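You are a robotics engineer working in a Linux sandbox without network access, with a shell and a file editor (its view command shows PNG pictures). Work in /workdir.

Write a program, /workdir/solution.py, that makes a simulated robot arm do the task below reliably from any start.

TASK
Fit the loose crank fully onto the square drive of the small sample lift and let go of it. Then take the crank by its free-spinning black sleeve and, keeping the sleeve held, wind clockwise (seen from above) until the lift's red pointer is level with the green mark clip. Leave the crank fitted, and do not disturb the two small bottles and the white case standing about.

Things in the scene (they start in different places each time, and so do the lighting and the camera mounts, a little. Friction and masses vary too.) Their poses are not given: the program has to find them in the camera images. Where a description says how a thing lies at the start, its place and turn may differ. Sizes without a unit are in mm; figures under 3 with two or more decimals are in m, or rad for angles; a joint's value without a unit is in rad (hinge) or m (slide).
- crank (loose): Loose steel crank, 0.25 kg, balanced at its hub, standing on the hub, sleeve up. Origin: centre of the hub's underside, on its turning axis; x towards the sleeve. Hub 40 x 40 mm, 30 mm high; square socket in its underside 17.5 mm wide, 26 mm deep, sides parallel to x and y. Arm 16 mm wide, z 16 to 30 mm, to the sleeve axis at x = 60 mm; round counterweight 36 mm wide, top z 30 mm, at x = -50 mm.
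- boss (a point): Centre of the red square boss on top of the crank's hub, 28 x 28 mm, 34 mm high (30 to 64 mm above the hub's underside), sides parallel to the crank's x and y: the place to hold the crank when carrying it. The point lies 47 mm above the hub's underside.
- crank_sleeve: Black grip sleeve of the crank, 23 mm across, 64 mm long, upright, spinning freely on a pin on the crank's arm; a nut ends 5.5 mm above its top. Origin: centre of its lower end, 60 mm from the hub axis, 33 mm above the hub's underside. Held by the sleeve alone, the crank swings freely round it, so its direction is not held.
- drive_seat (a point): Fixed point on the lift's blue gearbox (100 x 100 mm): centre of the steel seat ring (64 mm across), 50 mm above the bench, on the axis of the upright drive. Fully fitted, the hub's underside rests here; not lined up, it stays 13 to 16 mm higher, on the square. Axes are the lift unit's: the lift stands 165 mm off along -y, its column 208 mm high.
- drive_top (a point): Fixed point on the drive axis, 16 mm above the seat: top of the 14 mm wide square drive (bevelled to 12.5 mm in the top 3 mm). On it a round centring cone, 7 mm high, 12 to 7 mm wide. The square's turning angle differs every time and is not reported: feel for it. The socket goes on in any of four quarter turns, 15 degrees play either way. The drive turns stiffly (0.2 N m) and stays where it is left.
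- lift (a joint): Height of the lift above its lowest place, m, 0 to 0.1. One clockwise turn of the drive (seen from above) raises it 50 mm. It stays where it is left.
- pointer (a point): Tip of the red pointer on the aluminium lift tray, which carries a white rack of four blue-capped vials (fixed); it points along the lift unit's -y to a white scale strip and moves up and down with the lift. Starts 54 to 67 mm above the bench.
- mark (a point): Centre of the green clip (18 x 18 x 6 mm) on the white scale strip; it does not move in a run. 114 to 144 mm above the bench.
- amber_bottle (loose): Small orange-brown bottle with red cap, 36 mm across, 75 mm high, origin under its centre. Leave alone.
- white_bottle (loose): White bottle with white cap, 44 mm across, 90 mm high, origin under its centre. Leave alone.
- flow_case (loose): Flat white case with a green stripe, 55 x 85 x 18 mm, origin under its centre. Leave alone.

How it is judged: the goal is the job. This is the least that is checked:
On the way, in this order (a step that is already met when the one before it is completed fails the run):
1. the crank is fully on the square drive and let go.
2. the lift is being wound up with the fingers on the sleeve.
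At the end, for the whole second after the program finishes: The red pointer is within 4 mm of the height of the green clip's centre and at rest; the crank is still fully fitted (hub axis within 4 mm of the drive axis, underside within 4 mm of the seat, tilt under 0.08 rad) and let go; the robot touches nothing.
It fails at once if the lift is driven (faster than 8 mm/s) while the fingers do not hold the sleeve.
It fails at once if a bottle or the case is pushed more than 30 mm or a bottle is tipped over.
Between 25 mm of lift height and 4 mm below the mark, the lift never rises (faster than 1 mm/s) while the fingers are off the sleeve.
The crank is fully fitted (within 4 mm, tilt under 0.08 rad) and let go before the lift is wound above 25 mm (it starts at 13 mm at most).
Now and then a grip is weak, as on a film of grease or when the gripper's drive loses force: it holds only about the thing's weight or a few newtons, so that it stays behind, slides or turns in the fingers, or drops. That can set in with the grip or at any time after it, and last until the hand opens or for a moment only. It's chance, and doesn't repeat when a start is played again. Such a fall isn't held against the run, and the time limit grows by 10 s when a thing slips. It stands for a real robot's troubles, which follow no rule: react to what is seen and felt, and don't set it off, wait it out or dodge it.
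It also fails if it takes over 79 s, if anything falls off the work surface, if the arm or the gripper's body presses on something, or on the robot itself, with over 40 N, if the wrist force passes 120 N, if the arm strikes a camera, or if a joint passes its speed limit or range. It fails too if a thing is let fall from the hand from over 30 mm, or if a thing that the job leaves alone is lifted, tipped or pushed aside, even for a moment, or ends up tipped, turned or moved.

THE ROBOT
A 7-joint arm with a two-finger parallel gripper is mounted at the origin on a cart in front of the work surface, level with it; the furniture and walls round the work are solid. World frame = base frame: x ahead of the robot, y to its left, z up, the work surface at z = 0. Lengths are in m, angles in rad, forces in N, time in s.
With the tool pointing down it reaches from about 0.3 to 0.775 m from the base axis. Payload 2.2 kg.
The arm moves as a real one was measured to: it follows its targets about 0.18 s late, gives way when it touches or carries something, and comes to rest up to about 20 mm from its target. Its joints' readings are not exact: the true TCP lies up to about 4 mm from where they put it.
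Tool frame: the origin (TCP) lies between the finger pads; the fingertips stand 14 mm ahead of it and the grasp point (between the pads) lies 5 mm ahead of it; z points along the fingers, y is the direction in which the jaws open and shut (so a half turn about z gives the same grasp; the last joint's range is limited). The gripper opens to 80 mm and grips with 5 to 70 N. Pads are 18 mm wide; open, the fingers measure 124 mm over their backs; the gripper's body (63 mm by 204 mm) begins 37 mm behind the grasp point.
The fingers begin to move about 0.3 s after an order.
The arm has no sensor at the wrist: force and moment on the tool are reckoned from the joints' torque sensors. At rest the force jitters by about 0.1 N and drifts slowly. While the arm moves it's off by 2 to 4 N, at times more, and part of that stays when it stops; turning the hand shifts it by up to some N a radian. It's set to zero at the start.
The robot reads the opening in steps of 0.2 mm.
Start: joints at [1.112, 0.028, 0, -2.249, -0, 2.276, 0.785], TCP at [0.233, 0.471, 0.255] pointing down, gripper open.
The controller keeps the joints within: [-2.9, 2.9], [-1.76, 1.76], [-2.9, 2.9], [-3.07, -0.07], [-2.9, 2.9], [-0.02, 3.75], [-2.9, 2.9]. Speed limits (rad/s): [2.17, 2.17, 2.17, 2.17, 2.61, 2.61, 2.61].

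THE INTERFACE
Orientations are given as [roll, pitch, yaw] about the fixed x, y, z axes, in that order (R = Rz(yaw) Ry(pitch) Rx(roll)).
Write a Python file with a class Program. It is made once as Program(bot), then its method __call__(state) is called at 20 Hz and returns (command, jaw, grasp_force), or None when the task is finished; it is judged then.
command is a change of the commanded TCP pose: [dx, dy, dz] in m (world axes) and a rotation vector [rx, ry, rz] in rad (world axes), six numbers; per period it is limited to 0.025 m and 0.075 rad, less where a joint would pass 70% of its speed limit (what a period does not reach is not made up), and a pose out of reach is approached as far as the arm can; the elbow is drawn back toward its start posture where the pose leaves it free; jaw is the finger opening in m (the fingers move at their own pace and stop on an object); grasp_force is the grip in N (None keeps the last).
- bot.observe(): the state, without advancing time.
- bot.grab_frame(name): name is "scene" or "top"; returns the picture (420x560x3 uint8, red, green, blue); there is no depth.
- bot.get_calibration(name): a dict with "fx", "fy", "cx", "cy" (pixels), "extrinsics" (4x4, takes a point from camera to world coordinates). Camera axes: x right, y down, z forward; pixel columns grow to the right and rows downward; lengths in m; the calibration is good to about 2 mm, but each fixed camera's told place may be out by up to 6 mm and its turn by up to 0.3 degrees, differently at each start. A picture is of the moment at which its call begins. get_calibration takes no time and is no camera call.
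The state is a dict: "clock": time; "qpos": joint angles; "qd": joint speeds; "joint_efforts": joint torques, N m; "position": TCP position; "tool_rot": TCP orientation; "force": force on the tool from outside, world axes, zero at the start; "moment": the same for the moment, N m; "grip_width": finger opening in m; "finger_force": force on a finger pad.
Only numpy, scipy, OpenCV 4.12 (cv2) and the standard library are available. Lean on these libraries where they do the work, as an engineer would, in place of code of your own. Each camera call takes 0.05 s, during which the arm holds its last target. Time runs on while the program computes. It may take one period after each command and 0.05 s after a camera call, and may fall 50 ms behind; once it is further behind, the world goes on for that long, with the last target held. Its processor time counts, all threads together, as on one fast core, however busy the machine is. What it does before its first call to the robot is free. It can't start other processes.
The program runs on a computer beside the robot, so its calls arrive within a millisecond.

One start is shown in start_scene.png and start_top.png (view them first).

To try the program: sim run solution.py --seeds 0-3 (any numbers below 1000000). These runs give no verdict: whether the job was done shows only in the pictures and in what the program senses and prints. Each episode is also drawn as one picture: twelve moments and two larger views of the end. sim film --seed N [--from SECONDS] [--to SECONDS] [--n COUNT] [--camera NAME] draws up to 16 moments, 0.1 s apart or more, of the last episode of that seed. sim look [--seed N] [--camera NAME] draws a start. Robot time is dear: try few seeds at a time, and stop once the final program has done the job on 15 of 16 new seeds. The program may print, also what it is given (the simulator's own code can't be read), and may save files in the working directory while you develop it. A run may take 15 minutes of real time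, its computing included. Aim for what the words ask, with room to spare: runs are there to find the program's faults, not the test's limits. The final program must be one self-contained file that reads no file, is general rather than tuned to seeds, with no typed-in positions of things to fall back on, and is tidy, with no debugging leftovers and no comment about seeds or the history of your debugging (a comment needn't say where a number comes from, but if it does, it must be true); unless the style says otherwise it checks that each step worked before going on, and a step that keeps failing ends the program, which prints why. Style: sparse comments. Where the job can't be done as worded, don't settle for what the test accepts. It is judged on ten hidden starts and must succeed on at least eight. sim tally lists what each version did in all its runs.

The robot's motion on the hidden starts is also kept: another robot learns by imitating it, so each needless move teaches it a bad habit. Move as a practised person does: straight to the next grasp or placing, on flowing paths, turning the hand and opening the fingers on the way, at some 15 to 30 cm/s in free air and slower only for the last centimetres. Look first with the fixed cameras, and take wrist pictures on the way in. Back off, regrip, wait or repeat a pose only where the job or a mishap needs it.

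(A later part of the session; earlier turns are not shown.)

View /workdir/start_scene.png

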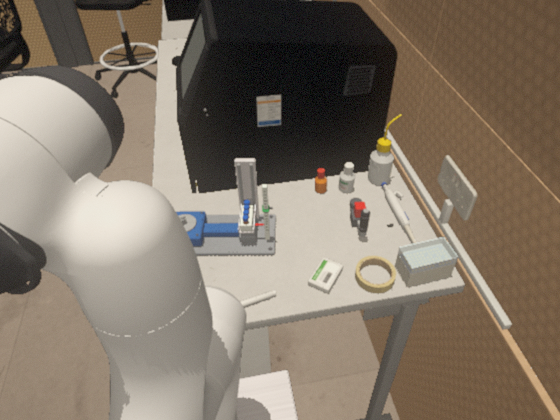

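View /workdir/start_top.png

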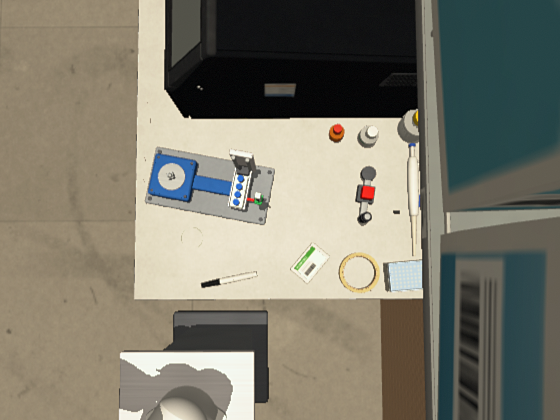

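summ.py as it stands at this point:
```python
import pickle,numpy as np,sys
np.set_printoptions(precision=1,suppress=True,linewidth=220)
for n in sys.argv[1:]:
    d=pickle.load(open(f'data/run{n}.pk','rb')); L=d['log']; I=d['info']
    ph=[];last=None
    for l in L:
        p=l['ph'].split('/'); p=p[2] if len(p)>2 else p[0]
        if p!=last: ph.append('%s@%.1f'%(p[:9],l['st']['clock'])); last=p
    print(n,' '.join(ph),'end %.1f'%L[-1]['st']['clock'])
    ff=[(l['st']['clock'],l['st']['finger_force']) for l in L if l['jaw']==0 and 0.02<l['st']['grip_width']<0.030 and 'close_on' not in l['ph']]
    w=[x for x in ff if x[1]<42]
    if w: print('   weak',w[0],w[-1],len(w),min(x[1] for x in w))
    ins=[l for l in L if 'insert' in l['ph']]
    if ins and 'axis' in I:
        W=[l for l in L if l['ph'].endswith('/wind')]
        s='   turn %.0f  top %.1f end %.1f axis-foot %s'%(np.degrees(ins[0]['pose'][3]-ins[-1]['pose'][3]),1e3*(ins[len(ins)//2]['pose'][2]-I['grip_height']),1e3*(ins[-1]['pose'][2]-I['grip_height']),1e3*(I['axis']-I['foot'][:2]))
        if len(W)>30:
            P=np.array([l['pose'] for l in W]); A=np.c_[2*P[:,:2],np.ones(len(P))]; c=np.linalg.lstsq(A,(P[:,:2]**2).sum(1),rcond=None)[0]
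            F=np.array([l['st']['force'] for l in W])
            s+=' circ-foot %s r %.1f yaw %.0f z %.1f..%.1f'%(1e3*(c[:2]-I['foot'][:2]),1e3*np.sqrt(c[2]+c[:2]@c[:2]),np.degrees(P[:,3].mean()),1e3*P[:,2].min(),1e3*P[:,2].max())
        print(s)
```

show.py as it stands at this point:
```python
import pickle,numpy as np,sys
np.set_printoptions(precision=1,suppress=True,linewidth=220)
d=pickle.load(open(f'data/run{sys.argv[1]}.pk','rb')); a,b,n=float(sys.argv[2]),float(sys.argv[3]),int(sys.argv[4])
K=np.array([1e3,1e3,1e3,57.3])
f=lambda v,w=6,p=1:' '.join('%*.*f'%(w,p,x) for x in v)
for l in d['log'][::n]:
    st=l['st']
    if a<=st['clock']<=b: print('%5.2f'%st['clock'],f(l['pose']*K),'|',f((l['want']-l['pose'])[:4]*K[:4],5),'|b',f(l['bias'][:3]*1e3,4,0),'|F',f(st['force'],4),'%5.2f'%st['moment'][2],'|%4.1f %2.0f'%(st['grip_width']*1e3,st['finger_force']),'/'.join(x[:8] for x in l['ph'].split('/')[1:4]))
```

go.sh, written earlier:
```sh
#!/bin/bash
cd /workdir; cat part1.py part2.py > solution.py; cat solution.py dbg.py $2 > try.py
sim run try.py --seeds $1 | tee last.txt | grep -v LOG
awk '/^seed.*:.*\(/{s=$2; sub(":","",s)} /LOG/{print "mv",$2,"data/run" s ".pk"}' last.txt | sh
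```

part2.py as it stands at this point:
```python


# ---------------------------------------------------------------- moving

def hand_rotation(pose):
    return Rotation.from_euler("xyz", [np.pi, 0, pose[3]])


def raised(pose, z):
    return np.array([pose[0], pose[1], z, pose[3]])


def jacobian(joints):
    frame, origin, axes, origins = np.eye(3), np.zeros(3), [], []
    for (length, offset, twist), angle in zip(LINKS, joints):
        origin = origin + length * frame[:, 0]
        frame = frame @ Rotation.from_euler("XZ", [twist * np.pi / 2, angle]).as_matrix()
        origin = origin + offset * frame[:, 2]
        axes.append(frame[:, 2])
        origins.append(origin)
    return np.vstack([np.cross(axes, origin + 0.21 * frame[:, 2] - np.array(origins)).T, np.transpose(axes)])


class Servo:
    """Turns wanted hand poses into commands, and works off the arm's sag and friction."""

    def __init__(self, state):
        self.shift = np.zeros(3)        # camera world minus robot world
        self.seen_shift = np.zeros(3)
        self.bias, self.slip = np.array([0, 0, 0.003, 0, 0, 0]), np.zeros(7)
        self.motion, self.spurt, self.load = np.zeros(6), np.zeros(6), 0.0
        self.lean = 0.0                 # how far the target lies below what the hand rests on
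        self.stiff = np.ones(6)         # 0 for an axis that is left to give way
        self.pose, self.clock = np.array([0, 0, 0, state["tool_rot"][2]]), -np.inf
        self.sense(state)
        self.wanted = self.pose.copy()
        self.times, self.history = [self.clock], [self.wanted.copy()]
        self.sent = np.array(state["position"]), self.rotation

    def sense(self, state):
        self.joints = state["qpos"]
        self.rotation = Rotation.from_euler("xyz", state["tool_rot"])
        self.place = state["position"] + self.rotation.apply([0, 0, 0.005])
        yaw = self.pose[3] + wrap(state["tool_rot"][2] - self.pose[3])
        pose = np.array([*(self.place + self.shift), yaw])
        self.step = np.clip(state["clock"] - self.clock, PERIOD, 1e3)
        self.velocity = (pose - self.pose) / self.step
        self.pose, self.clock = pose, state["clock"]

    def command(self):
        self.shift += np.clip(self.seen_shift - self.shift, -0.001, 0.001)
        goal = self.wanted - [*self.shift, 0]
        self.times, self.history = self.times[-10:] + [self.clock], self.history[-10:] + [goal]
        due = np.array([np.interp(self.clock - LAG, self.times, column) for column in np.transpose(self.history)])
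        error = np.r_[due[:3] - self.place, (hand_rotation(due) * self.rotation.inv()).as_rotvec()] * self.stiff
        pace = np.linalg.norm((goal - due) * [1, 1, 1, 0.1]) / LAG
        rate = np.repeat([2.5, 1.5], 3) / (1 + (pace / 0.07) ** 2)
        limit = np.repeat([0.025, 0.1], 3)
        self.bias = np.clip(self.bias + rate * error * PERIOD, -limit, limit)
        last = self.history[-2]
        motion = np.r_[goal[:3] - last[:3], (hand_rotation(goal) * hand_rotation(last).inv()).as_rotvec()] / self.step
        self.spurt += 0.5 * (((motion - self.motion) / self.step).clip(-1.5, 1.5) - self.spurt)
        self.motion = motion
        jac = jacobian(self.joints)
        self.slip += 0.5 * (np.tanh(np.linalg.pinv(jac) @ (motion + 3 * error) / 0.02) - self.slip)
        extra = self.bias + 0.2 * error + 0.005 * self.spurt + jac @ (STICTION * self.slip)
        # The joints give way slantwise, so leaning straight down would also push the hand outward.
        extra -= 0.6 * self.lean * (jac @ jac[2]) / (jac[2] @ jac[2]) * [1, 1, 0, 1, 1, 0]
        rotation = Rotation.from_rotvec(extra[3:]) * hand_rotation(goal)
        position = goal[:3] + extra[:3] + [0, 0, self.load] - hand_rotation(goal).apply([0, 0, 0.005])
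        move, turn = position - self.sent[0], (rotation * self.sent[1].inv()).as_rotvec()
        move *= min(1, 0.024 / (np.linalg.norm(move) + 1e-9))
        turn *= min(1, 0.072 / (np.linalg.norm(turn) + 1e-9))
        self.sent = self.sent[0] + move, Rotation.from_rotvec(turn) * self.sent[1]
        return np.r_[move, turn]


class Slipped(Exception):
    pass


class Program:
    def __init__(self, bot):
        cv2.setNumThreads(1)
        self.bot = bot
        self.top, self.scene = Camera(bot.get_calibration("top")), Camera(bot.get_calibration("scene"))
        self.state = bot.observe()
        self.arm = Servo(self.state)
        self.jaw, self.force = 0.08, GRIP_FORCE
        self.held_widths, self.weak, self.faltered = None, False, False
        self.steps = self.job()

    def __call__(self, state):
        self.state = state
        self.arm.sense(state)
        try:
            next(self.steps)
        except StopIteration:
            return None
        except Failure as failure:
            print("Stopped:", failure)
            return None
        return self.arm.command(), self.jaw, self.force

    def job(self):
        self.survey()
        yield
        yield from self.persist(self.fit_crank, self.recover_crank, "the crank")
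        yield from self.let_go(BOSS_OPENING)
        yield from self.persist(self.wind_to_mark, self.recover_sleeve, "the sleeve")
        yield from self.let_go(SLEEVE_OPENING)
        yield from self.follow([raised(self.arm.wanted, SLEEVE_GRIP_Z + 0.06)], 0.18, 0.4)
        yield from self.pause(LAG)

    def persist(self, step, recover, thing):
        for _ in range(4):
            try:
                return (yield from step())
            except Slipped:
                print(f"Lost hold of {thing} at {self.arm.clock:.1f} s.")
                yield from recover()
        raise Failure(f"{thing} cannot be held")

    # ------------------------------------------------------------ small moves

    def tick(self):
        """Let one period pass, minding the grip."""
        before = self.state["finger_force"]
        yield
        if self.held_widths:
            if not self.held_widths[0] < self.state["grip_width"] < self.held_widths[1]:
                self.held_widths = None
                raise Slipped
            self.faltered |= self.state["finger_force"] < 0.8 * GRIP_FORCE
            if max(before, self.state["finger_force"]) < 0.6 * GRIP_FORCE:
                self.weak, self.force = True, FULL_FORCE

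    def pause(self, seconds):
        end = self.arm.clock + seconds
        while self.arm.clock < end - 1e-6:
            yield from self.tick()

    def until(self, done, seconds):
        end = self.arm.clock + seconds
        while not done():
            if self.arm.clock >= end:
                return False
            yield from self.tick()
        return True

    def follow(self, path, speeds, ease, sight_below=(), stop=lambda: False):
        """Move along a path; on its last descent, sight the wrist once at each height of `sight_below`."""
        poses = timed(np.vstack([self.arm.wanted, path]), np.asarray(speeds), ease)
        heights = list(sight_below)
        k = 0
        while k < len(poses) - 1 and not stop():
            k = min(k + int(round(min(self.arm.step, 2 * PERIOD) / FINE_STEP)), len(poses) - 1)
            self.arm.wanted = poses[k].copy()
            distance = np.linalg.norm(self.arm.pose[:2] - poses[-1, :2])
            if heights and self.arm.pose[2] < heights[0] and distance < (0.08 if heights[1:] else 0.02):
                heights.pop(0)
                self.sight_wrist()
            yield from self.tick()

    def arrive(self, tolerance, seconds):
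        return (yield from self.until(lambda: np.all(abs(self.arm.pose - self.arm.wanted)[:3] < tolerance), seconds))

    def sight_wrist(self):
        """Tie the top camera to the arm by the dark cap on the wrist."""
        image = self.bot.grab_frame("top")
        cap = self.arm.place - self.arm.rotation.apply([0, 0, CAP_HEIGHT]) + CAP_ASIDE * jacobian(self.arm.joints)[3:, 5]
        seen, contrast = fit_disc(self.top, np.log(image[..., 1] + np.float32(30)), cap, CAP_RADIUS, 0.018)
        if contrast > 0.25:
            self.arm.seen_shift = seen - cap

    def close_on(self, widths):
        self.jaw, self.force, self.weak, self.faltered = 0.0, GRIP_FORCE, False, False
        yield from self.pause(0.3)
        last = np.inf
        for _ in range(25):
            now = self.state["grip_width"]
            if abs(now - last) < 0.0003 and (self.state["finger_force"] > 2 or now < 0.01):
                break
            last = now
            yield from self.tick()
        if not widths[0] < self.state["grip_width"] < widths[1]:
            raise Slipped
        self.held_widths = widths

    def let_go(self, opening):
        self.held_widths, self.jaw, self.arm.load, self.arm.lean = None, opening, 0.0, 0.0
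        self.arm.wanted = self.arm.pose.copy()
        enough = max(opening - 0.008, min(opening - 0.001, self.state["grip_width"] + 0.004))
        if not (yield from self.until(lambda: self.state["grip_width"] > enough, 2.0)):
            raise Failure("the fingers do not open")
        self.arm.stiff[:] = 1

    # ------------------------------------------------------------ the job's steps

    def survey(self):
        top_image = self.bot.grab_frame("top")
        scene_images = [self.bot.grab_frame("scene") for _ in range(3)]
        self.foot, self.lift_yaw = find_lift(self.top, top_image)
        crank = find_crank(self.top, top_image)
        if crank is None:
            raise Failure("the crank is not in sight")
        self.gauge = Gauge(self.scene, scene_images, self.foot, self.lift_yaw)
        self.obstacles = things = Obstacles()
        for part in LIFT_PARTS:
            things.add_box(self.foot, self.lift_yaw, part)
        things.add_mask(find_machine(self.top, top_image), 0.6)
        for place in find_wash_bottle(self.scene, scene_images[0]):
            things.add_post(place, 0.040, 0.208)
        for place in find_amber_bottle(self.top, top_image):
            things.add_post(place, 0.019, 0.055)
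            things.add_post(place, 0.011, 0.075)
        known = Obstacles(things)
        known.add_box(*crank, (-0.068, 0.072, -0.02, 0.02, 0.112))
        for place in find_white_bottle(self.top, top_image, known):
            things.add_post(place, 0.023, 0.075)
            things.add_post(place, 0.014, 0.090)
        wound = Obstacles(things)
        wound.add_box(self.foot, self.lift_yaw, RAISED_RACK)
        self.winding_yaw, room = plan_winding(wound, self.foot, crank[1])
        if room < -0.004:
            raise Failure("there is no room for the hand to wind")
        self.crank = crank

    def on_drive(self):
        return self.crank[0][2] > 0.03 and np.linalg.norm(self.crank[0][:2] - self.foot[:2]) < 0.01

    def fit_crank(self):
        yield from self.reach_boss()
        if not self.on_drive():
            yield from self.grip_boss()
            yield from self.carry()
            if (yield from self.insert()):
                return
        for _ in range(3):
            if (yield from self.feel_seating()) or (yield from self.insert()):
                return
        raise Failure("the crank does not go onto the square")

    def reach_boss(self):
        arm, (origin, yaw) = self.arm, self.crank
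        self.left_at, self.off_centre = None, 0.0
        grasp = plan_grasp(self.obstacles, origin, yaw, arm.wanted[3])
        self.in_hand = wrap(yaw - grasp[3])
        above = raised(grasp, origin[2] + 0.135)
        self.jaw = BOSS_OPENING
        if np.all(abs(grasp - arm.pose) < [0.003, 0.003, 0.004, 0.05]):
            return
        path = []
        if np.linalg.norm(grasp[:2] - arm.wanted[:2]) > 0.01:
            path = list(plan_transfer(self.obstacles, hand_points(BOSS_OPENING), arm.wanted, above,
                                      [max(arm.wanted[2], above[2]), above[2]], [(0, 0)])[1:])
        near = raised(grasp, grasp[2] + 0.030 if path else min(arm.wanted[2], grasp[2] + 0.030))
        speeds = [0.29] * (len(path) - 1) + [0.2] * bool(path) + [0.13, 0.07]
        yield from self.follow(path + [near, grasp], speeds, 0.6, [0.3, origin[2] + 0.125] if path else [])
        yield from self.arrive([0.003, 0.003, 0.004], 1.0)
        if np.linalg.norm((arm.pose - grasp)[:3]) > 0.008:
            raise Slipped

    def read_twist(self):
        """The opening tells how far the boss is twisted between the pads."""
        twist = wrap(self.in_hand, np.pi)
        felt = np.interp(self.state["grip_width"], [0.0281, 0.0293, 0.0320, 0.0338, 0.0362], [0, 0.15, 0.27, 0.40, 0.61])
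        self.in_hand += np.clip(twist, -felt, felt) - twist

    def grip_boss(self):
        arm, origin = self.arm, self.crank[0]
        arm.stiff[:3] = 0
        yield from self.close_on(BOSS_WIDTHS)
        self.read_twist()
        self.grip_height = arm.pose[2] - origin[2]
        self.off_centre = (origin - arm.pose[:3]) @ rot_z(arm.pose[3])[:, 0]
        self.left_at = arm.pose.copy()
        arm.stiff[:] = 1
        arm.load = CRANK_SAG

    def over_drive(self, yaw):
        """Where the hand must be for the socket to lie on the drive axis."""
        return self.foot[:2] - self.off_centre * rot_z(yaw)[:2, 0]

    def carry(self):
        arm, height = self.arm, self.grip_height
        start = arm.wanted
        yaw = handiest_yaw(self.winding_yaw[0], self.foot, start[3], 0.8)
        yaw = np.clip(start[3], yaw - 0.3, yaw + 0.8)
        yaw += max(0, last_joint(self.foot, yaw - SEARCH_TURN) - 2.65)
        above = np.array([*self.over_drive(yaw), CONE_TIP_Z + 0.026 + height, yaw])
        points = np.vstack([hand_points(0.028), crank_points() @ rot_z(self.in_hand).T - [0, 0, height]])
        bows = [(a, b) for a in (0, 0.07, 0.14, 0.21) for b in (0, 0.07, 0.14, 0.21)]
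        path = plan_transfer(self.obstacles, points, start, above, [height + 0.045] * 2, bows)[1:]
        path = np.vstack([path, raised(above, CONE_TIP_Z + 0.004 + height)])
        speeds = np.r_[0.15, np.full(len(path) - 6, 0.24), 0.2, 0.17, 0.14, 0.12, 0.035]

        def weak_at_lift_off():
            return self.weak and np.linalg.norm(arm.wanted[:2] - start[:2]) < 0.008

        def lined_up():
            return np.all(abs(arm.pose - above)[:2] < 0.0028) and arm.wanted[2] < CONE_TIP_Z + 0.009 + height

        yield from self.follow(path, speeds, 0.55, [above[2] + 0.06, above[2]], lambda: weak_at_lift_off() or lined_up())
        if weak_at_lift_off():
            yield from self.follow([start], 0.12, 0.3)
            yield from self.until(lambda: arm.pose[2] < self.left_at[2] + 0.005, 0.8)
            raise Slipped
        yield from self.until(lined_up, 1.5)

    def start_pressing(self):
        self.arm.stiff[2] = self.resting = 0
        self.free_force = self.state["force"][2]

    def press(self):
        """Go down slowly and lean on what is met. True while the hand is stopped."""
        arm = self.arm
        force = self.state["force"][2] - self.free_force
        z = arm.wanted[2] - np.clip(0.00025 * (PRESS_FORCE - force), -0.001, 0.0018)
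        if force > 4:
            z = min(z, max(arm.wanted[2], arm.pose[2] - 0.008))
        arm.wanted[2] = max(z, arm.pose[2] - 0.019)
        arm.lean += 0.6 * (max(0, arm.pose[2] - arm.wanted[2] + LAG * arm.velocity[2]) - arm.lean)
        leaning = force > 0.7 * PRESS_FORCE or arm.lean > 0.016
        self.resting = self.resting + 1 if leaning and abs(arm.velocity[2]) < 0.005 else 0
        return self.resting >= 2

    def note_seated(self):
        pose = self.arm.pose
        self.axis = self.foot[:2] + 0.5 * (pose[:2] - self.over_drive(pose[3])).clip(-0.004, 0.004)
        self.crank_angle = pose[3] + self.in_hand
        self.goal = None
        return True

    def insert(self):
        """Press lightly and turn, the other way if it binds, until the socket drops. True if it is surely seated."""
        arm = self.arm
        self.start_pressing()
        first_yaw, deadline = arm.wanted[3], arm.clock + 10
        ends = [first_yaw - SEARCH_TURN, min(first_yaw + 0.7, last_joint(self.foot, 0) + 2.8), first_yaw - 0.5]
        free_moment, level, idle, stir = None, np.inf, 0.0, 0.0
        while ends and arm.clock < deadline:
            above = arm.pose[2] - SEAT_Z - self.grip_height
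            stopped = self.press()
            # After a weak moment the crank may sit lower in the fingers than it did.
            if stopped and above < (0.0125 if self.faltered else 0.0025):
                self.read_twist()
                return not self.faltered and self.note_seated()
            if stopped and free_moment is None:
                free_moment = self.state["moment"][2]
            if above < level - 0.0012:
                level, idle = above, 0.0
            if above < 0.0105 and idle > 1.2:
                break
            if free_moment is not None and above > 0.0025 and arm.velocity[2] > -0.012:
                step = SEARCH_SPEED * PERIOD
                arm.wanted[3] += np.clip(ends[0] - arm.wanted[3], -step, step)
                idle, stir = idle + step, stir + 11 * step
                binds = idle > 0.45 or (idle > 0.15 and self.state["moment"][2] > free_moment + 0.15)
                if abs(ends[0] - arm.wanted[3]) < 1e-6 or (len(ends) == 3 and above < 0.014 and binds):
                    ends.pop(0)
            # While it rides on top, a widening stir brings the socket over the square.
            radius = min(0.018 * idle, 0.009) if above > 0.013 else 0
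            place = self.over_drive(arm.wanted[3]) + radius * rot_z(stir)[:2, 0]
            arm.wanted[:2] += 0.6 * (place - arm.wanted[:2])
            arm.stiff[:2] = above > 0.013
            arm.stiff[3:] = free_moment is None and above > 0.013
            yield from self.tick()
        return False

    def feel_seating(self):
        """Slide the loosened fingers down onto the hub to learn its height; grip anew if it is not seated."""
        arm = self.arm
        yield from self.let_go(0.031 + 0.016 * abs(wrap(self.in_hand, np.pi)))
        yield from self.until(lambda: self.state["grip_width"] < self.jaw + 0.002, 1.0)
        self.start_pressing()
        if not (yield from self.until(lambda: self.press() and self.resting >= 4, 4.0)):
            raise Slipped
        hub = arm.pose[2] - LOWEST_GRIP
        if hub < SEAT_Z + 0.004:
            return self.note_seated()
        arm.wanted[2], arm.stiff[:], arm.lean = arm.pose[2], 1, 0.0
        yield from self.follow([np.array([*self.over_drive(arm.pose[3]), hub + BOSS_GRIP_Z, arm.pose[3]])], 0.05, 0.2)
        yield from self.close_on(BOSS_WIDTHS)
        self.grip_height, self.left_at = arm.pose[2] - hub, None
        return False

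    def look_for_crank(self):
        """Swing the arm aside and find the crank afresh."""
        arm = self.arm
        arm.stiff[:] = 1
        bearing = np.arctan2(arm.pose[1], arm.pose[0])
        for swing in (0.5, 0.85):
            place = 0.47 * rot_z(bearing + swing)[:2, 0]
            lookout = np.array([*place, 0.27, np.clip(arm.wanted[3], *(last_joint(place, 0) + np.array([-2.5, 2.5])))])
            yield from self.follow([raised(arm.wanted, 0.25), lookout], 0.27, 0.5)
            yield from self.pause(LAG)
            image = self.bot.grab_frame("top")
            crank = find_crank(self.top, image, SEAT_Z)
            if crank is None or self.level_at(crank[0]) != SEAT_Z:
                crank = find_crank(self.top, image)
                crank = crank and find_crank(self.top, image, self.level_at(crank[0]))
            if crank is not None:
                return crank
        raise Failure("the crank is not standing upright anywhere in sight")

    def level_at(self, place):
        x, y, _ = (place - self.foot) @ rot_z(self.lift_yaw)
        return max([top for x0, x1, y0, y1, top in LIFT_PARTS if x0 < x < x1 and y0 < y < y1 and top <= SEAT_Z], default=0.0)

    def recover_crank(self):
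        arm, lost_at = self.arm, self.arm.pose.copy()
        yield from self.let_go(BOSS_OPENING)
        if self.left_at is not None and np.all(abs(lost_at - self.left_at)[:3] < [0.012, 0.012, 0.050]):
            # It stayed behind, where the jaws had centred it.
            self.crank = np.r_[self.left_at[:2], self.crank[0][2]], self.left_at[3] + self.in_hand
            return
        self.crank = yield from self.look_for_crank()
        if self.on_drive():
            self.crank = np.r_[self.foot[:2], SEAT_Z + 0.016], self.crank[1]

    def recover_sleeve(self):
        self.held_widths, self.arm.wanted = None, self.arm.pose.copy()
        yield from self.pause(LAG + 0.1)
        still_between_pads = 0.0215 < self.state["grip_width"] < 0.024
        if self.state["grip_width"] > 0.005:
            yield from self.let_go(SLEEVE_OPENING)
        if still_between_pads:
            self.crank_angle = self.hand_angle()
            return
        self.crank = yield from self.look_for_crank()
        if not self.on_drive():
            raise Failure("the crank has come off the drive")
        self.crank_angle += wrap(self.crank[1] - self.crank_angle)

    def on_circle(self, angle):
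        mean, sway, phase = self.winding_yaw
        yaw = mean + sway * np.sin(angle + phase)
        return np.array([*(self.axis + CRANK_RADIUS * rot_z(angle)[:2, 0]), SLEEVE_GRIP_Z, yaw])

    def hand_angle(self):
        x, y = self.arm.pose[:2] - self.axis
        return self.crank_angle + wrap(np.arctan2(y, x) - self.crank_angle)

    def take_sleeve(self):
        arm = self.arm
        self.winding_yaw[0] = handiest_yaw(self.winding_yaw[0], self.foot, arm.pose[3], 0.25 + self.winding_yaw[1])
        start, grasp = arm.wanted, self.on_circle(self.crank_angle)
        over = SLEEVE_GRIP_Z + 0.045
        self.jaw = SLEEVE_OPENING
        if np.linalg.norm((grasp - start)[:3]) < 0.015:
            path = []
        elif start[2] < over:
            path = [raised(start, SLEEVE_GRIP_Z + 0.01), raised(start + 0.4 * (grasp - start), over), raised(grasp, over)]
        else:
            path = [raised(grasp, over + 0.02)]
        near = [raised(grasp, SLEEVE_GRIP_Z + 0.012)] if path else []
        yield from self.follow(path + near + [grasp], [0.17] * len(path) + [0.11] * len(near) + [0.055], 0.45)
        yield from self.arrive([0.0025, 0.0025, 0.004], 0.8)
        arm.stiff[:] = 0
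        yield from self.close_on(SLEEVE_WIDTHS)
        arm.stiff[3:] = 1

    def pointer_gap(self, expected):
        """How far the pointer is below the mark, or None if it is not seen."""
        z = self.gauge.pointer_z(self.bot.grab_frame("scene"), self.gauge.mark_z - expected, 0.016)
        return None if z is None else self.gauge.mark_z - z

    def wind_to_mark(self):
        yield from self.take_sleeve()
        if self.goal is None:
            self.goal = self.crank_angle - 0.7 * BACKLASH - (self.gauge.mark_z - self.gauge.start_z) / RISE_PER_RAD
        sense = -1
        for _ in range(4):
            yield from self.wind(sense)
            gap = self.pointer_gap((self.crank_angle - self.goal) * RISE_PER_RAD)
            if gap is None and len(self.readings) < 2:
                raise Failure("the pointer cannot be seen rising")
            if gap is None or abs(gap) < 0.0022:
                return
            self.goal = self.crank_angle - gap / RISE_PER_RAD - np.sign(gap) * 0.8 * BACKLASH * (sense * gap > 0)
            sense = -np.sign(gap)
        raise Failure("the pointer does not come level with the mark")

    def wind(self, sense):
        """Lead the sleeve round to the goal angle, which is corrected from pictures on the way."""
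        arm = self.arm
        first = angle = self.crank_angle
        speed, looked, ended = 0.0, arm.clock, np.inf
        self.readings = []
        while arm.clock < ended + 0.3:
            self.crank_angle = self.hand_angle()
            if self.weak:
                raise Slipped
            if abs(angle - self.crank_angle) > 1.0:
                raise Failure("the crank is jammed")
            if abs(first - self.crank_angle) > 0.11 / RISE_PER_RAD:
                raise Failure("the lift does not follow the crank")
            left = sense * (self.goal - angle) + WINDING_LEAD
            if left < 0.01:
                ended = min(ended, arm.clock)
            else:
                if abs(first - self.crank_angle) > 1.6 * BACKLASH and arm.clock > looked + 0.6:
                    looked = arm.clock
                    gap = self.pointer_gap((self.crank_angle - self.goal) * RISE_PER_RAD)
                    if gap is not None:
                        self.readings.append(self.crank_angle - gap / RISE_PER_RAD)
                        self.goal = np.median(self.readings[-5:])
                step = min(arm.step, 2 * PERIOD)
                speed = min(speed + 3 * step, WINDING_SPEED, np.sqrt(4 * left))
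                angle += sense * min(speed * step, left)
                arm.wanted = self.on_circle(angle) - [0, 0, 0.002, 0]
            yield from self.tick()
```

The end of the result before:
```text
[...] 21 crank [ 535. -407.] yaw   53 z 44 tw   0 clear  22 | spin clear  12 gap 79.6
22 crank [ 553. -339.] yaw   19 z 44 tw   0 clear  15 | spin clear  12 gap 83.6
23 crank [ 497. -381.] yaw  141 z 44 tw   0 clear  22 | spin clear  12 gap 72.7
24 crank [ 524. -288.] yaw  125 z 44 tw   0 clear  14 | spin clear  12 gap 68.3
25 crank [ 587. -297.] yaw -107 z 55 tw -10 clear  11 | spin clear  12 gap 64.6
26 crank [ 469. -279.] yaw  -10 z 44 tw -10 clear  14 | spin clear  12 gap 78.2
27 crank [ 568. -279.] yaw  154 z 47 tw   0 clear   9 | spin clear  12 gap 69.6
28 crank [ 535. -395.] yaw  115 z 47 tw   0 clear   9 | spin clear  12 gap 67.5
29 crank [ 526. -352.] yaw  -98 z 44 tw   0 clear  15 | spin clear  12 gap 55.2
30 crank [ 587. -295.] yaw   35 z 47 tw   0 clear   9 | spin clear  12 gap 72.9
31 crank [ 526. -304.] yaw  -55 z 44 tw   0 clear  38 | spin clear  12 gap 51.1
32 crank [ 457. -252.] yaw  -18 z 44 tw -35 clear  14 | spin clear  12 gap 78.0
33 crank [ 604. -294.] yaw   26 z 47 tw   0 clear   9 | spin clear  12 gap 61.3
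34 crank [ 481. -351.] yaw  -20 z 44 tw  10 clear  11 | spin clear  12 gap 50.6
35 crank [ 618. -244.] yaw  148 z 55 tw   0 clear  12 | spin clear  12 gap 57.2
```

```bash
cd /workdir; python3 - <<'E'
s=open('part2.py').read()
def rep(a,b):
    global s
    assert s.count(a)==1,a
    s=s.replace(a,b)
rep("""                return not self.faltered and self.note_seated()
""","""                sure = arm.pose[2] - LOWEST_GRIP < SEAT_Z + 0.004 or (above > -0.003 and not self.faltered)
                return sure and self.note_seated()
""")
open('part2.py','w').write(s)
E
cat > f_drop.py <<'E'
def fault(s,st,ph,r):
    t=st['clock']
    if r is None: return r
    if not hasattr(s,'t1') and 'carry' in ph and np.linalg.norm(s.arm.pose[:2]-s.crank[0][:2])>0.03: s.t1=t; print('drop',t,s.arm.pose)
    if hasattr(s,'t1') and t<s.t1+0.25: return r[0],0.045,r[2]
    if not hasattr(s,'t2') and ph.endswith('/wind') and len(s.readings)>=2: s.t2=t; print('sleeve',t)
    return r
E
cat > f_top.py <<'E'
def fault(s,st,ph,r):
    t=st['clock']
    if r is None: return r
    if not hasattr(s,'t1') and 'insert' in ph and s.arm.pose[2]-s.grip_height<0.072: s.t1=t; print('drop',t,s.arm.pose)
    if hasattr(s,'t1') and t<s.t1+0.5: return r[0],0.045,r[2]
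    if not hasattr(s,'t2') and ph.endswith('/wind') and len(s.readings)>=2 and abs(np.sin(s.crank_angle-s.arm.pose[3]+0.4))>0.95:
        s.t2=t; print('sleeve',t); s.held_widths=(0.020,0.06)
    if hasattr(s,'t2') and t<s.t2+0.2: return r[0],0.034,r[2]
    return r
E
./go.sh 2,18 f_drop.py | grep -v drawn; ./go.sh 26,21 f_top.py;  python3 summ.py 2 18 26 21
```

```text
seed 2: ran (20.4 s)
  peaks (forces smoothed over 0.04 s; joint_speed as a share of its limit): {'wrist_N': 14.47, 'joint_speed': 0.39}
  printed:
    Lost hold of the crank at 6.0 s.
    drop 8.65 [ 0.45400244 -0.32899862  0.20786094  0.8089521 ]
    Lost hold of the crank at 9.2 s.
    Lost hold of the crank at 15.5 s.
    Lost hold of the crank at 18.5 s.
    Stopped: the crank cannot be held
    gap [] 0
seed 18: ran (28.45 s)
  peaks (forces smoothed over 0.04 s; joint_speed as a share of its limit): {'wrist_N': 13.17, 'joint_speed': 0.56}
  printed:
    drop 6.35 [ 0.4514225  -0.36008222  0.08294508  2.07730549]
    Lost hold of the crank at 6.8 s.
    sleeve 21.75
    gap 0.6 8
2 run
seed 26: ran (36.0 s)
  peaks (forces smoothed over 0.04 s; joint_speed as a share of its limit): {'wrist_N': 18.93, 'joint_speed': 0.38}
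  printed:
    drop 9.85 [ 0.47167317  0.03995955  0.11449628 -0.34136702]
    Lost hold of the crank at 10.3 s.
    sleeve 22.5
    Lost hold of the sleeve at 22.9 s.
    gap -0.3 9
seed 21: ran (37.05 s)
  peaks (forces smoothed over 0.04 s; joint_speed as a share of its limit): {'wrist_N': 15.61, 'joint_speed': 0.45}
  printed:
    drop 9.95 [0.5503787 0.0467101 0.1119889 0.9331161]
    Lost hold of the crank at 10.4 s.
    sleeve 22.85
    Lost hold of the sleeve at 23.2 s.
    gap 0.4 9
seed 21 drawn, picture: /workdir/pics/film_78_21.png
seed 26 drawn, picture: /workdir/pics/film_78_26.png
2 run
2 @0.0 reach_bos@0.2 grip_boss@4.8 carry@5.5 let_go@6.0 grip_boss@6.5 carry@7.1 let_go@9.2 look_for_@9.8 reach_bos@11.4 grip_boss@14.2 carry@14.8 let_go@15.5 reach_bos@16.2 grip_boss@17.4 carry@17.9 let_go@18.5 @19.0 end 19.0
   weak (5.6, 29.288381338119507) (18.45, 11.642639189958572) 19 0.0
18 @0.0 reach_bos@0.2 grip_boss@4.8 carry@5.5 let_go@6.8 look_for_@7.5 reach_bos@9.7 grip_boss@12.2 carry@12.8 insert@15.8 let_go@17.1 take_slee@17.6 wind@20.1 let_go@25.4 follow@26.1 pause@26.8 @27.1 end 27.1
   weak (6.7, 0.0) (6.7, 0.0) 1 0.0
   turn 0  top 65.6 end 50.1 axis-foot [ 0.2 -0.7] circ-foot [ 1.5 -2.1] r 59.3 yaw 120 z 128.4..131.6
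26 @0.0 reach_bos@0.2 grip_boss@4.8 carry@5.5 insert@9.4 let_go@10.3 look_for_@10.4 reach_bos@12.6 feel_seat@15.1 let_go@16.7 take_slee@17.1 wind@19.6 pause@22.9 let_go@23.2 look_for_@24.0 take_slee@26.2 wind@29.4 let_go@33.0 follow@33.6 pause@34.4 @34.6 end 34.6
   weak (22.85, 2.017055656760931) (23.2, 0.0) 4 0.0
   turn -0  top 71.7 end 64.7 axis-foot [0.1 0.2] circ-foot [0.4 0.7] r 59.6 yaw -60 z 127.4..132.1
21 @0.0 reach_bos@0.2 grip_boss@5.0 carry@5.7 insert@9.5 let_go@10.4 look_for_@10.8 reach_bos@13.1 feel_seat@15.7 let_go@17.4 take_slee@17.8 wind@20.2 pause@23.2 let_go@23.6 look_for_@24.4 take_slee@26.6 wind@29.9 let_go@34.0 follow@34.6 pause@35.4 @35.6 end 35.6
   weak (23.2, 3.607623092830181) (23.5, 0.0) 4 0.0
   turn -0  top 70.2 end 60.0 axis-foot [-1.  -0.1] circ-foot [-0.1 -1.3] r 59.6 yaw 51 z 127.6..132.1
```

```bash
cd /workdir; python3 show.py 2 5.2 10 2 | cut -c1-170; python3 show.py 2 14.2 19 2 | cut -c1-170
```

View /workdir/pics/film_78_26.png

```text
 5.20  482.2 -350.2   42.3   46.6 |   1.0   0.1   1.7  -0.3 |b    4   -5   -1 |F  2.2 -0.3  2.5  0.11 |45.9  0 fit_cran/grip_bos/close_on
 5.30  482.3 -350.4   41.9   46.3 |   0.9   0.3   2.1  -0.0 |b    4   -5   -1 |F  1.9 -0.3  2.5  0.09 |37.2  0 fit_cran/grip_bos/close_on
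 5.40  482.3 -350.4   41.4   46.3 |   0.8   0.3   2.6   0.0 |b    4   -5   -1 |F  0.7  0.2  4.9  0.19 |27.9 50 fit_cran/grip_bos/close_on
 5.50  482.4 -350.6   41.4   46.5 |   0.7   0.5   2.7  -0.2 |b    4   -5   -0 |F  0.4  0.5  5.5  0.06 |27.9 49 fit_cran/carry/follow
 5.60  482.5 -350.7   41.6   46.6 |   0.6   0.7   4.3  -0.3 |b    4   -5    1 |F  2.0 -0.3  2.1  0.04 |27.9 29 fit_cran/carry/follow
 5.70  482.7 -350.8   41.8   46.5 |   0.4   0.7   3.8  -0.2 |b    4   -4    1 |F  1.3 -0.5  1.0  0.05 |27.9 17 fit_cran/carry/follow
 5.80  483.1 -350.7   42.3   46.4 |   0.1   0.6   2.1  -0.0 |b    4   -4    2 |F  0.7 -0.7  1.0  0.02 |27.9 16 fit_cran/carry/follow
 5.90  483.4 -350.3   42.5   46.4 |  -0.2   0.2   1.5  -0.1 |b    4   -4    3 |F  0.4 -0.9  1.7 -0.00 |27.9 16 fit_cran/carry/follow
 6.00  483.3 -350.4   42.5   46.6 |   0.0   0.0   0.0   0.0 |b    4   -4    3 |F  0.7 -0.5  1.0  0.01 |27.9 16 recover_/let_go/until
 6.10  483.3 -350.7   42.8   46.7 |   0.0   0.2  -0.3  -0.1 |b    4   -4    4 |F  0.7 -0.2  1.0  0.01 |27.9 16 recover_/let_go/until
 6.20  483.7 -350.7   42.7   46.9 |  -0.4   0.3  -0.1  -0.3 |b    4   -4    4 |F  0.3  0.2  3.2  0.03 |27.9 16 recover_/let_go/until
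 6.30  484.0 -350.8   42.6   46.6 |  -0.6   0.3  -0.1   0.0 |b    4   -4    4 |F  0.7 -0.5  3.0  0.03 |27.9 16 recover_/let_go/until
 6.40  484.1 -350.7   42.5   46.4 |  -0.8   0.2   0.1   0.2 |b    3   -4    4 |F  1.2 -1.1  2.0  0.02 |34.0  0 recover_/let_go/until
 6.50  484.2 -350.5   42.2   46.7 |  -0.8   0.1   0.4  -0.1 |b    3   -4    4 |F  0.6 -1.3  1.7 -0.04 |43.6  0 fit_cran/grip_bos/close_on
 6.60  484.0 -350.5   41.9   47.0 |  -0.7   0.1   0.7  -0.4 |b    3   -4    4 |F  0.6 -1.3  1.8 -0.03 |47.4  0 fit_cran/grip_bos/close_on
 6.70  483.9 -350.7   41.7   46.8 |  -0.5   0.2   0.9  -0.3 |b    3   -4    4 |F  0.8 -1.3  1.8 -0.02 |47.9  0 fit_cran/grip_bos/close_on
 6.80  483.9 -350.9   41.6   46.5 |  -0.6   0.4   1.0   0.1 |b    3   -4    4 |F  1.2 -1.2  1.6  0.00 |47.9  0 fit_cran/grip_bos/close_on
 6.90  484.0 -350.9   41.5   46.4 |  -0.7   0.4   1.1   0.2 |b    3   -4    4 |F  1.1 -1.1  1.8  0.00 |41.8  0 fit_cran/grip_bos/close_on
 7.00  484.1 -350.7   41.3   46.7 |  -0.8   0.3   1.3  -0.1 |b    3   -4    4 |F  1.0 -1.2  2.0 -0.01 |32.2  0 fit_cran/grip_bos/close_on
 7.10  484.1 -350.6   41.2   46.9 |  -0.8   0.2   1.4  -0.3 |b    3   -4    4 |F  0.4 -1.1  2.7 -0.03 |27.7 50 fit_cran/carry/follow
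 7.20  484.2 -350.7   41.2   46.8 |  -0.8   0.2   2.0  -0.2 |b    3   -4    4 |F  0.6 -1.4  1.0 -0.04 |27.7 50 fit_cran/carry/follow
 7.30  484.1 -350.8   41.3   46.5 |  -0.8   0.3   5.6   0.1 |b    3   -4    5 |F  0.2 -1.2 -0.6 -0.04 |27.7 50 fit_cran/carry/follow
 7.40  484.1 -351.0   41.7   46.4 |  -0.8   0.6  14.0   0.1 |b    3   -3    5 |F  0.1 -0.6 -1.3 -0.02 |27.7 50 fit_cran/carry/follow
 7.50  484.8 -351.7   43.9   46.6 |  -1.5   1.3  25.0   0.0 |b    3   -3    5 |F -0.5 -0.5 -3.1 -0.05 |27.7 50 fit_cran/carry/follow
 7.60  485.7 -352.3   49.9   46.6 |  -2.4   1.9  33.9  -0.0 |b    2   -3    5 |F -0.5 -1.2 -3.8 -0.07 |27.7 50 fit_cran/carry/follow
 7.70  486.9 -352.8   60.6   46.6 |  -3.6   2.4  38.2  -0.0 |b    2   -3    5 |F -0.3 -2.0 -5.8 -0.12 |27.7 50 fit_cran/carry/follow
 7.80  488.1 -353.4   75.1   46.6 |  -4.8   2.9  38.7   0.0 |b    2   -3    6 |F -0.6 -0.6 -5.9 -0.06 |27.7 50 fit_cran/carry/follow
 7.90  488.7 -353.8   91.6   46.5 |  -5.3   3.3  37.2   0.0 |b    2   -3    6 |F -0.6 -2.1 -5.1 -0.14 |27.7 50 fit_cran/carry/follow
 8.00  488.5 -353.8  108.3   46.5 |  -5.4   3.5  35.5   0.1 |b    2   -3    6 |F  0.4 -2.6 -3.9 -0.10 |27.7 50 fit_cran/carry/follow
 8.10  487.9 -353.6  124.4   46.5 |  -7.1   4.8  34.6   0.1 |b    1   -3    6 |F  0.1 -1.4 -2.9 -0.05 |27.7 50 fit_cran/carry/follow
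 8.20  487.0 -353.0  139.6   46.5 | -13.1   8.9  34.9   0.1 |b    1   -2    6 |F  0.1 -1.2 -4.2 -0.07 |27.7 50 fit_cran/carry/follow
 8.30  484.9 -351.5  154.1   46.4 | -22.5  15.7  36.2   0.1 |b    1   -2    6 |F -0.1 -1.1 -4.7 -0.07 |27.7 50 fit_cran/carry/follow
 8.40  479.9 -348.1  168.5   46.4 | -31.4  22.7  37.9   0.2 |b    1   -2    6 |F  1.1 -2.0 -4.2 -0.06 |27.7 50 fit_cran/carry/follow
 8.50  471.4 -342.3  183.4   46.4 | -36.9  28.1  38.8   0.2 |b    1   -2    6 |F  2.3 -3.5 -4.6 -0.05 |27.7 50 fit_cran/carry/follow
 8.60  460.3 -334.0  199.5   46.4 | -39.6  32.3  37.0   0.2 |b    1   -2    6 |F  1.1 -3.3 -5.1 -0.10 |27.7 50 fit_cran/carry/follow
 8.70  447.4 -323.5  216.2   46.3 | -41.0  36.4  29.9   0.2 |b    1   -2    6 |F  0.1 -3.0 -4.4 -0.13 |27.7 50 fit_cran/carry/follow
 8.80  434.0 -311.0  232.0   46.4 | -41.7  41.2  18.3   0.2 |b    0   -2    6 |F  2.3 -4.7 -3.6 -0.09 |27.7 50 fit_cran/carry/follow
 8.90  421.1 -296.6  244.5   46.4 | -41.8  46.4   6.6   0.2 |b    0   -2    7 |F  2.6 -3.0 -2.9  0.01 |27.7 50 fit_cran/carry/follow
 9.00  408.1 -279.2  251.9   46.5 | -39.0  50.4  -0.8   0.1 |b   -0   -2    6 |F  1.3 -2.6 -0.3 -0.04 |30.0  0 fit_cran/carry/follow
 9.10  395.7 -259.9  256.6   46.5 | -33.2  53.4  -6.7   0.0 |b   -0   -1    6 |F  0.5 -1.4  0.8 -0.02 |38.6  0 fit_cran/carry/follow
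 9.20  384.3 -239.1  258.4   46.5 |   5.5 -10.6  -0.6  -0.0 |b   -2   -1    6 |F -0.8 -4.0 -0.6 -0.22 |44.3  0 recover_/let_go/until
 9.30  376.8 -221.9  259.1   46.9 |  13.0 -27.8  -1.3  -0.3 |b   -2   -1    6 |F -1.4  0.7 -1.9 -0.15 |38.8  0 recover_/let_go/until
 9.40  377.5 -225.3  262.2   46.6 |  12.4 -24.3  -4.4  -0.1 |b   -0   -4    5 |F -1.0 -0.4 -0.9 -0.10 |29.3  0 recover_/let_go/until
 9.50  379.1 -234.6  263.5   45.9 |  10.8 -15.0  -5.7   0.7 |b    2   -9    3 |F -1.8 -1.0  0.1 -0.15 |26.6  0 recover_/let_go/until
 9.60  383.1 -244.9  263.2   45.7 |   6.8  -4.8  -5.4   0.8 |b    4  -10    2 |F -2.3 -1.3  0.9 -0.17 |35.2  0 recover_/let_go/until
 9.70  387.5 -252.1  260.4   46.0 |   2.3   2.4  -2.5   0.6 |b    5  -10    1 |F -1.6 -1.3  1.8 -0.12 |44.7  0 recover_/let_go/until
 9.80  390.9 -254.8  256.4   46.2 |  -1.1   5.2   1.2   0.4 |b    5   -9    1 |F -1.6 -1.0  1.5 -0.15 |47.7  0 recover_/look_for/follow
 9.90  392.2 -255.3  253.6   46.2 |  -1.5   8.1   2.5   0.3 |b    5   -8    2 |F -1.2 -1.6  0.3 -0.15 |47.9  0 recover_/look_for/follow
10.00  392.5 -254.3  253.0   46.3 |   1.8  16.8   1.0   0.2 |b    4   -7    3 |F -1.8 -2.2  0.5 -0.20 |47.9  0 recover_/look_for/follow
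14.25  409.7 -271.6   44.7   22.5 |  -0.1  -0.6  -0.7   0.1 |b    5   -4   -1 |F  0.9 -1.5 -0.3  0.04 |47.9  0 fit_cran/grip_bos/close_on
14.35  409.2 -271.4   43.4   22.5 |   0.5  -0.8   0.6   0.1 |b    5   -4   -1 |F  0.7 -1.2 -0.5  0.03 |47.9  0 fit_cran/grip_bos/close_on
14.45  409.3 -271.5   43.4   22.5 |   0.4  -0.7   0.6   0.1 |b    5   -4   -1 |F  0.6 -1.2 -0.4  0.02 |47.9  0 fit_cran/grip_bos/close_on
14.55  409.6 -271.6   43.5   22.5 |   0.1  -0.6   0.5   0.1 |b    5   -4   -1 |F  0.6 -1.2 -0.5  0.02 |45.9  0 fit_cran/grip_bos/close_on
14.65  409.9 -271.7   43.6   22.5 |  -0.2  -0.5   0.4   0.1 |b    5   -4   -1 |F  1.5 -1.5 -0.5  0.04 |37.2  0 fit_cran/grip_bos/close_on
14.75  409.9 -271.7   43.6   22.5 |  -0.2  -0.5   0.4   0.1 |b    5   -4   -1 |F  0.7 -1.1 -0.7  0.05 |35.2 50 fit_cran/carry/follow
14.85  409.9 -271.7   43.6   22.5 |  -0.2  -0.5   1.1   0.1 |b    5   -4   -1 |F  0.7 -1.1 -0.5  0.04 |35.2 50 fit_cran/carry/follow
14.95  409.9 -271.7   43.6   22.5 |  -0.2  -0.5   4.7   0.1 |b    5   -4   -1 |F  0.5 -0.8 -0.6  0.03 |35.2 50 fit_cran/carry/follow
15.05  409.9 -271.7   43.6   22.5 |  -0.2  -0.5  13.5   0.1 |b    4   -4   -1 |F  0.4 -0.7 -1.9  0.02 |35.2 50 fit_cran/carry/follow
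15.15  410.0 -271.9   44.1   22.5 |  -0.3  -0.3  26.3   0.1 |b    4   -4   -1 |F  0.2 -1.0 -4.1 -0.01 |35.2 50 fit_cran/carry/follow
15.25  410.2 -271.8   47.4   22.5 |  -0.6  -0.4  37.9   0.1 |b    4   -4   -0 |F  0.6 -1.1 -5.9  0.03 |35.2 50 fit_cran/carry/follow
15.35  411.2 -272.0   56.2   22.5 |  -1.6  -0.2  44.1   0.1 |b    4   -4    0 |F  0.4 -0.6 -6.1  0.03 |35.2 50 fit_cran/carry/follow
15.45  413.6 -273.1   71.0   22.5 |  -4.0   0.9  44.3   0.1 |b    4   -4    1 |F -2.5  1.8 -2.6 -0.08 |27.5 22 fit_cran/carry/follow
15.55  415.7 -273.7   89.4   22.5 |  -1.3   0.5  -9.7   0.0 |b    3   -4    2 |F -1.5 -0.4  0.4 -0.12 |10.9  0 recover_/let_go/until
15.65  418.7 -275.2  105.7   22.5 |  -4.2   2.0 -25.9   0.0 |b    3   -4    2 |F -1.0 -1.2  2.6 -0.16 | 1.4  0 recover_/let_go/until
15.75  417.9 -274.8  104.2   22.5 |  -3.4   1.6 -24.4   0.0 |b    2   -4   -2 |F -1.4 -1.5  1.2 -0.15 | 0.5  0 recover_/let_go/until
15.85  414.3 -272.8   93.9   22.5 |   0.1  -0.4 -14.1   0.0 |b    2   -4   -6 |F -1.7  0.3  1.8 -0.10 | 2.7  0 recover_/let_go/until
15.95  412.7 -272.2   81.5   22.5 |   1.8  -1.0  -1.7   0.0 |b    2   -4   -7 |F -1.7 -0.2  1.9 -0.14 |11.3  0 recover_/let_go/until
16.05  411.9 -272.2   72.1   22.5 |   2.6  -1.0   7.7   0.0 |b    3   -4   -6 |F -13.7  5.8 51.2 -0.26 |21.1 29 recover_/let_go/until
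16.15  414.4 -274.0   73.8   22.5 |   0.1   0.8   6.0   0.0 |b    3   -4   -4 |F -2.4 -0.3  1.5 -0.19 |31.1  0 recover_/let_go/until
16.25  415.3 -274.6   74.5   22.5 |  -0.8   1.4   5.3   0.0 |b    3   -4   -3 |F -1.8 -0.7  1.2 -0.14 |41.1  0 fit_cran/reach_bo/follow
16.35  415.7 -274.8   74.7   22.5 |  -1.4   1.7   4.7   0.0 |b    3   -3   -2 |F -1.8 -0.6  1.0 -0.15 |47.0  0 fit_cran/reach_bo/follow
16.45  415.3 -274.5   74.5   22.5 |  -2.0   1.6   3.2   0.0 |b    2   -3   -0 |F -1.3 -0.6  0.8 -0.10 |47.9  0 fit_cran/reach_bo/follow
16.55  414.6 -273.9   74.1   22.5 |  -2.8   1.5  -0.5   0.0 |b    2   -3    1 |F -0.6 -1.2  1.1 -0.08 |47.9  0 fit_cran/reach_bo/follow
16.65  414.5 -273.8   74.0   22.5 |  -3.9   1.9  -6.5   0.0 |b    2   -3    2 |F -0.6 -1.2  1.3 -0.08 |47.9  0 fit_cran/reach_bo/follow
16.75  413.4 -273.0   73.0   22.5 |  -3.5   1.3 -12.5   0.0 |b    2   -3    2 |F -0.4 -2.1  1.6 -0.08 |47.9  0 fit_cran/reach_bo/follow
16.85  411.4 -271.7   69.9   22.5 |  -1.5   0.0 -16.0   0.0 |b    2   -3    2 |F -0.7 -2.2  1.6 -0.09 |47.9  0 fit_cran/reach_bo/follow
16.95  410.7 -271.2   65.3   22.5 |  -0.8  -0.5 -16.8  -0.0 |b    2   -3    2 |F -1.1 -2.8  2.4 -0.15 |47.9  0 fit_cran/reach_bo/follow
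17.05  410.6 -271.2   59.7   22.5 |  -0.7  -0.5 -14.3  -0.0 |b    2   -3    1 |F -0.9 -2.4  0.8 -0.13 |47.9  0 fit_cran/reach_bo/follow
17.15  409.9 -271.0   53.6   22.5 |  -0.0  -0.7  -9.4   0.0 |b    2   -3   -0 |F -1.5 -2.0  0.2 -0.15 |47.9  0 fit_cran/reach_bo/follow
17.25  408.9 -270.7   48.3   22.5 |   1.0  -1.0  -4.3   0.0 |b    2   -3   -1 |F -1.1 -2.3  0.0 -0.14 |47.9  0 fit_cran/reach_bo/follow
17.35  408.1 -270.4   44.9   22.5 |   1.8  -1.3  -0.9   0.0 |b    2   -3   -1 |F -1.4 -1.7  0.4 -0.14 |47.9  0 fit_cran/grip_bos/close_on
17.45  407.9 -270.3   43.5   22.5 |   2.0  -1.4   0.5   0.0 |b    2   -3   -1 |F -1.1 -1.9 -0.1 -0.13 |47.9  0 fit_cran/grip_bos/close_on
17.55  407.9 -270.3   43.5   22.5 |   1.9  -1.4   0.5   0.0 |b    2   -3   -1 |F -1.2 -2.0 -0.0 -0.14 |47.9  0 fit_cran/grip_bos/close_on
17.65  407.9 -270.3   43.5   22.5 |   1.9  -1.4   0.5   0.0 |b    2   -3   -1 |F -1.1 -2.1 -0.0 -0.13 |47.9  0 fit_cran/grip_bos/close_on
17.75  408.0 -270.5   43.6   22.5 |   1.9  -1.2   0.4   0.0 |b    2   -3   -1 |F -0.8 -2.4 -0.7 -0.13 |41.8  0 fit_cran/grip_bos/close_on
17.85  407.9 -270.6   43.6   22.5 |   1.9  -1.1   0.4   0.0 |b    2   -3   -1 |F -0.9 -2.3 -0.5 -0.14 |32.2  0 fit_cran/grip_bos/close_on
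17.95  407.9 -270.7   43.6   22.5 |   2.0  -1.0   0.4   0.0 |b    2   -3   -1 |F -1.9 -1.6  0.7 -0.14 |27.7 50 fit_cran/carry/follow
18.05  407.9 -270.7   43.6   22.5 |   2.0  -1.0   1.1   0.0 |b    3   -4   -1 |F -1.9 -1.6  0.7 -0.13 |27.7 50 fit_cran/carry/follow
18.15  408.3 -270.9   43.8   22.5 |   1.5  -0.8   2.0  -0.0 |b    3   -4   -1 |F -1.8 -1.4 -1.6 -0.14 |27.9 13 fit_cran/carry/follow
18.25  409.1 -271.0   44.2   22.5 |   0.8  -0.6   0.9  -0.0 |b    3   -4   -1 |F -1.8 -1.0 -1.0 -0.13 |27.9 12 fit_cran/carry/follow
18.35  409.5 -271.1   44.4   22.6 |   0.4  -0.6  -0.3  -0.1 |b    4   -4   -0 |F -2.0 -0.9 -1.3 -0.14 |27.9 12 fit_cran/carry/follow
18.45  409.5 -271.1   44.4   22.6 |   0.4  -0.6  -0.4  -0.1 |b    4   -4   -0 |F -2.0 -0.7 -1.1 -0.15 |27.9 12 fit_cran/carry/follow
18.55  409.5 -271.1   44.4   22.6 |  -0.0   0.0  -0.0  -0.0 |b    4   -5   -0 |F -2.1 -0.6 -1.1 -0.14 |27.9 12 recover_/let_go/until
18.65  409.5 -271.1   44.4   22.6 |  -0.0  -0.0   0.0  -0.1 |b    4   -5   -0 |F -2.0 -1.0 -1.2 -0.16 |27.9 12 recover_/let_go/until
18.75  409.5 -271.1   44.4   22.7 |  -0.0  -0.0   0.0  -0.1 |b    4   -5   -0 |F -2.0 -0.8 -0.7 -0.14 |27.9 12 recover_/let_go/until
18.85  409.5 -271.1   44.4   22.7 |  -0.0  -0.0   0.0  -0.1 |b    4   -5   -0 |F -1.5 -1.0  0.0 -0.14 |30.2  0 recover_/let_go/until
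18.95  409.4 -271.1   44.4   22.6 |   0.0   0.0   0.0  -0.1 |b    4   -5   -0 |F -1.7 -0.8 -0.3 -0.14 |38.8  0 recover_/let_go/until
```

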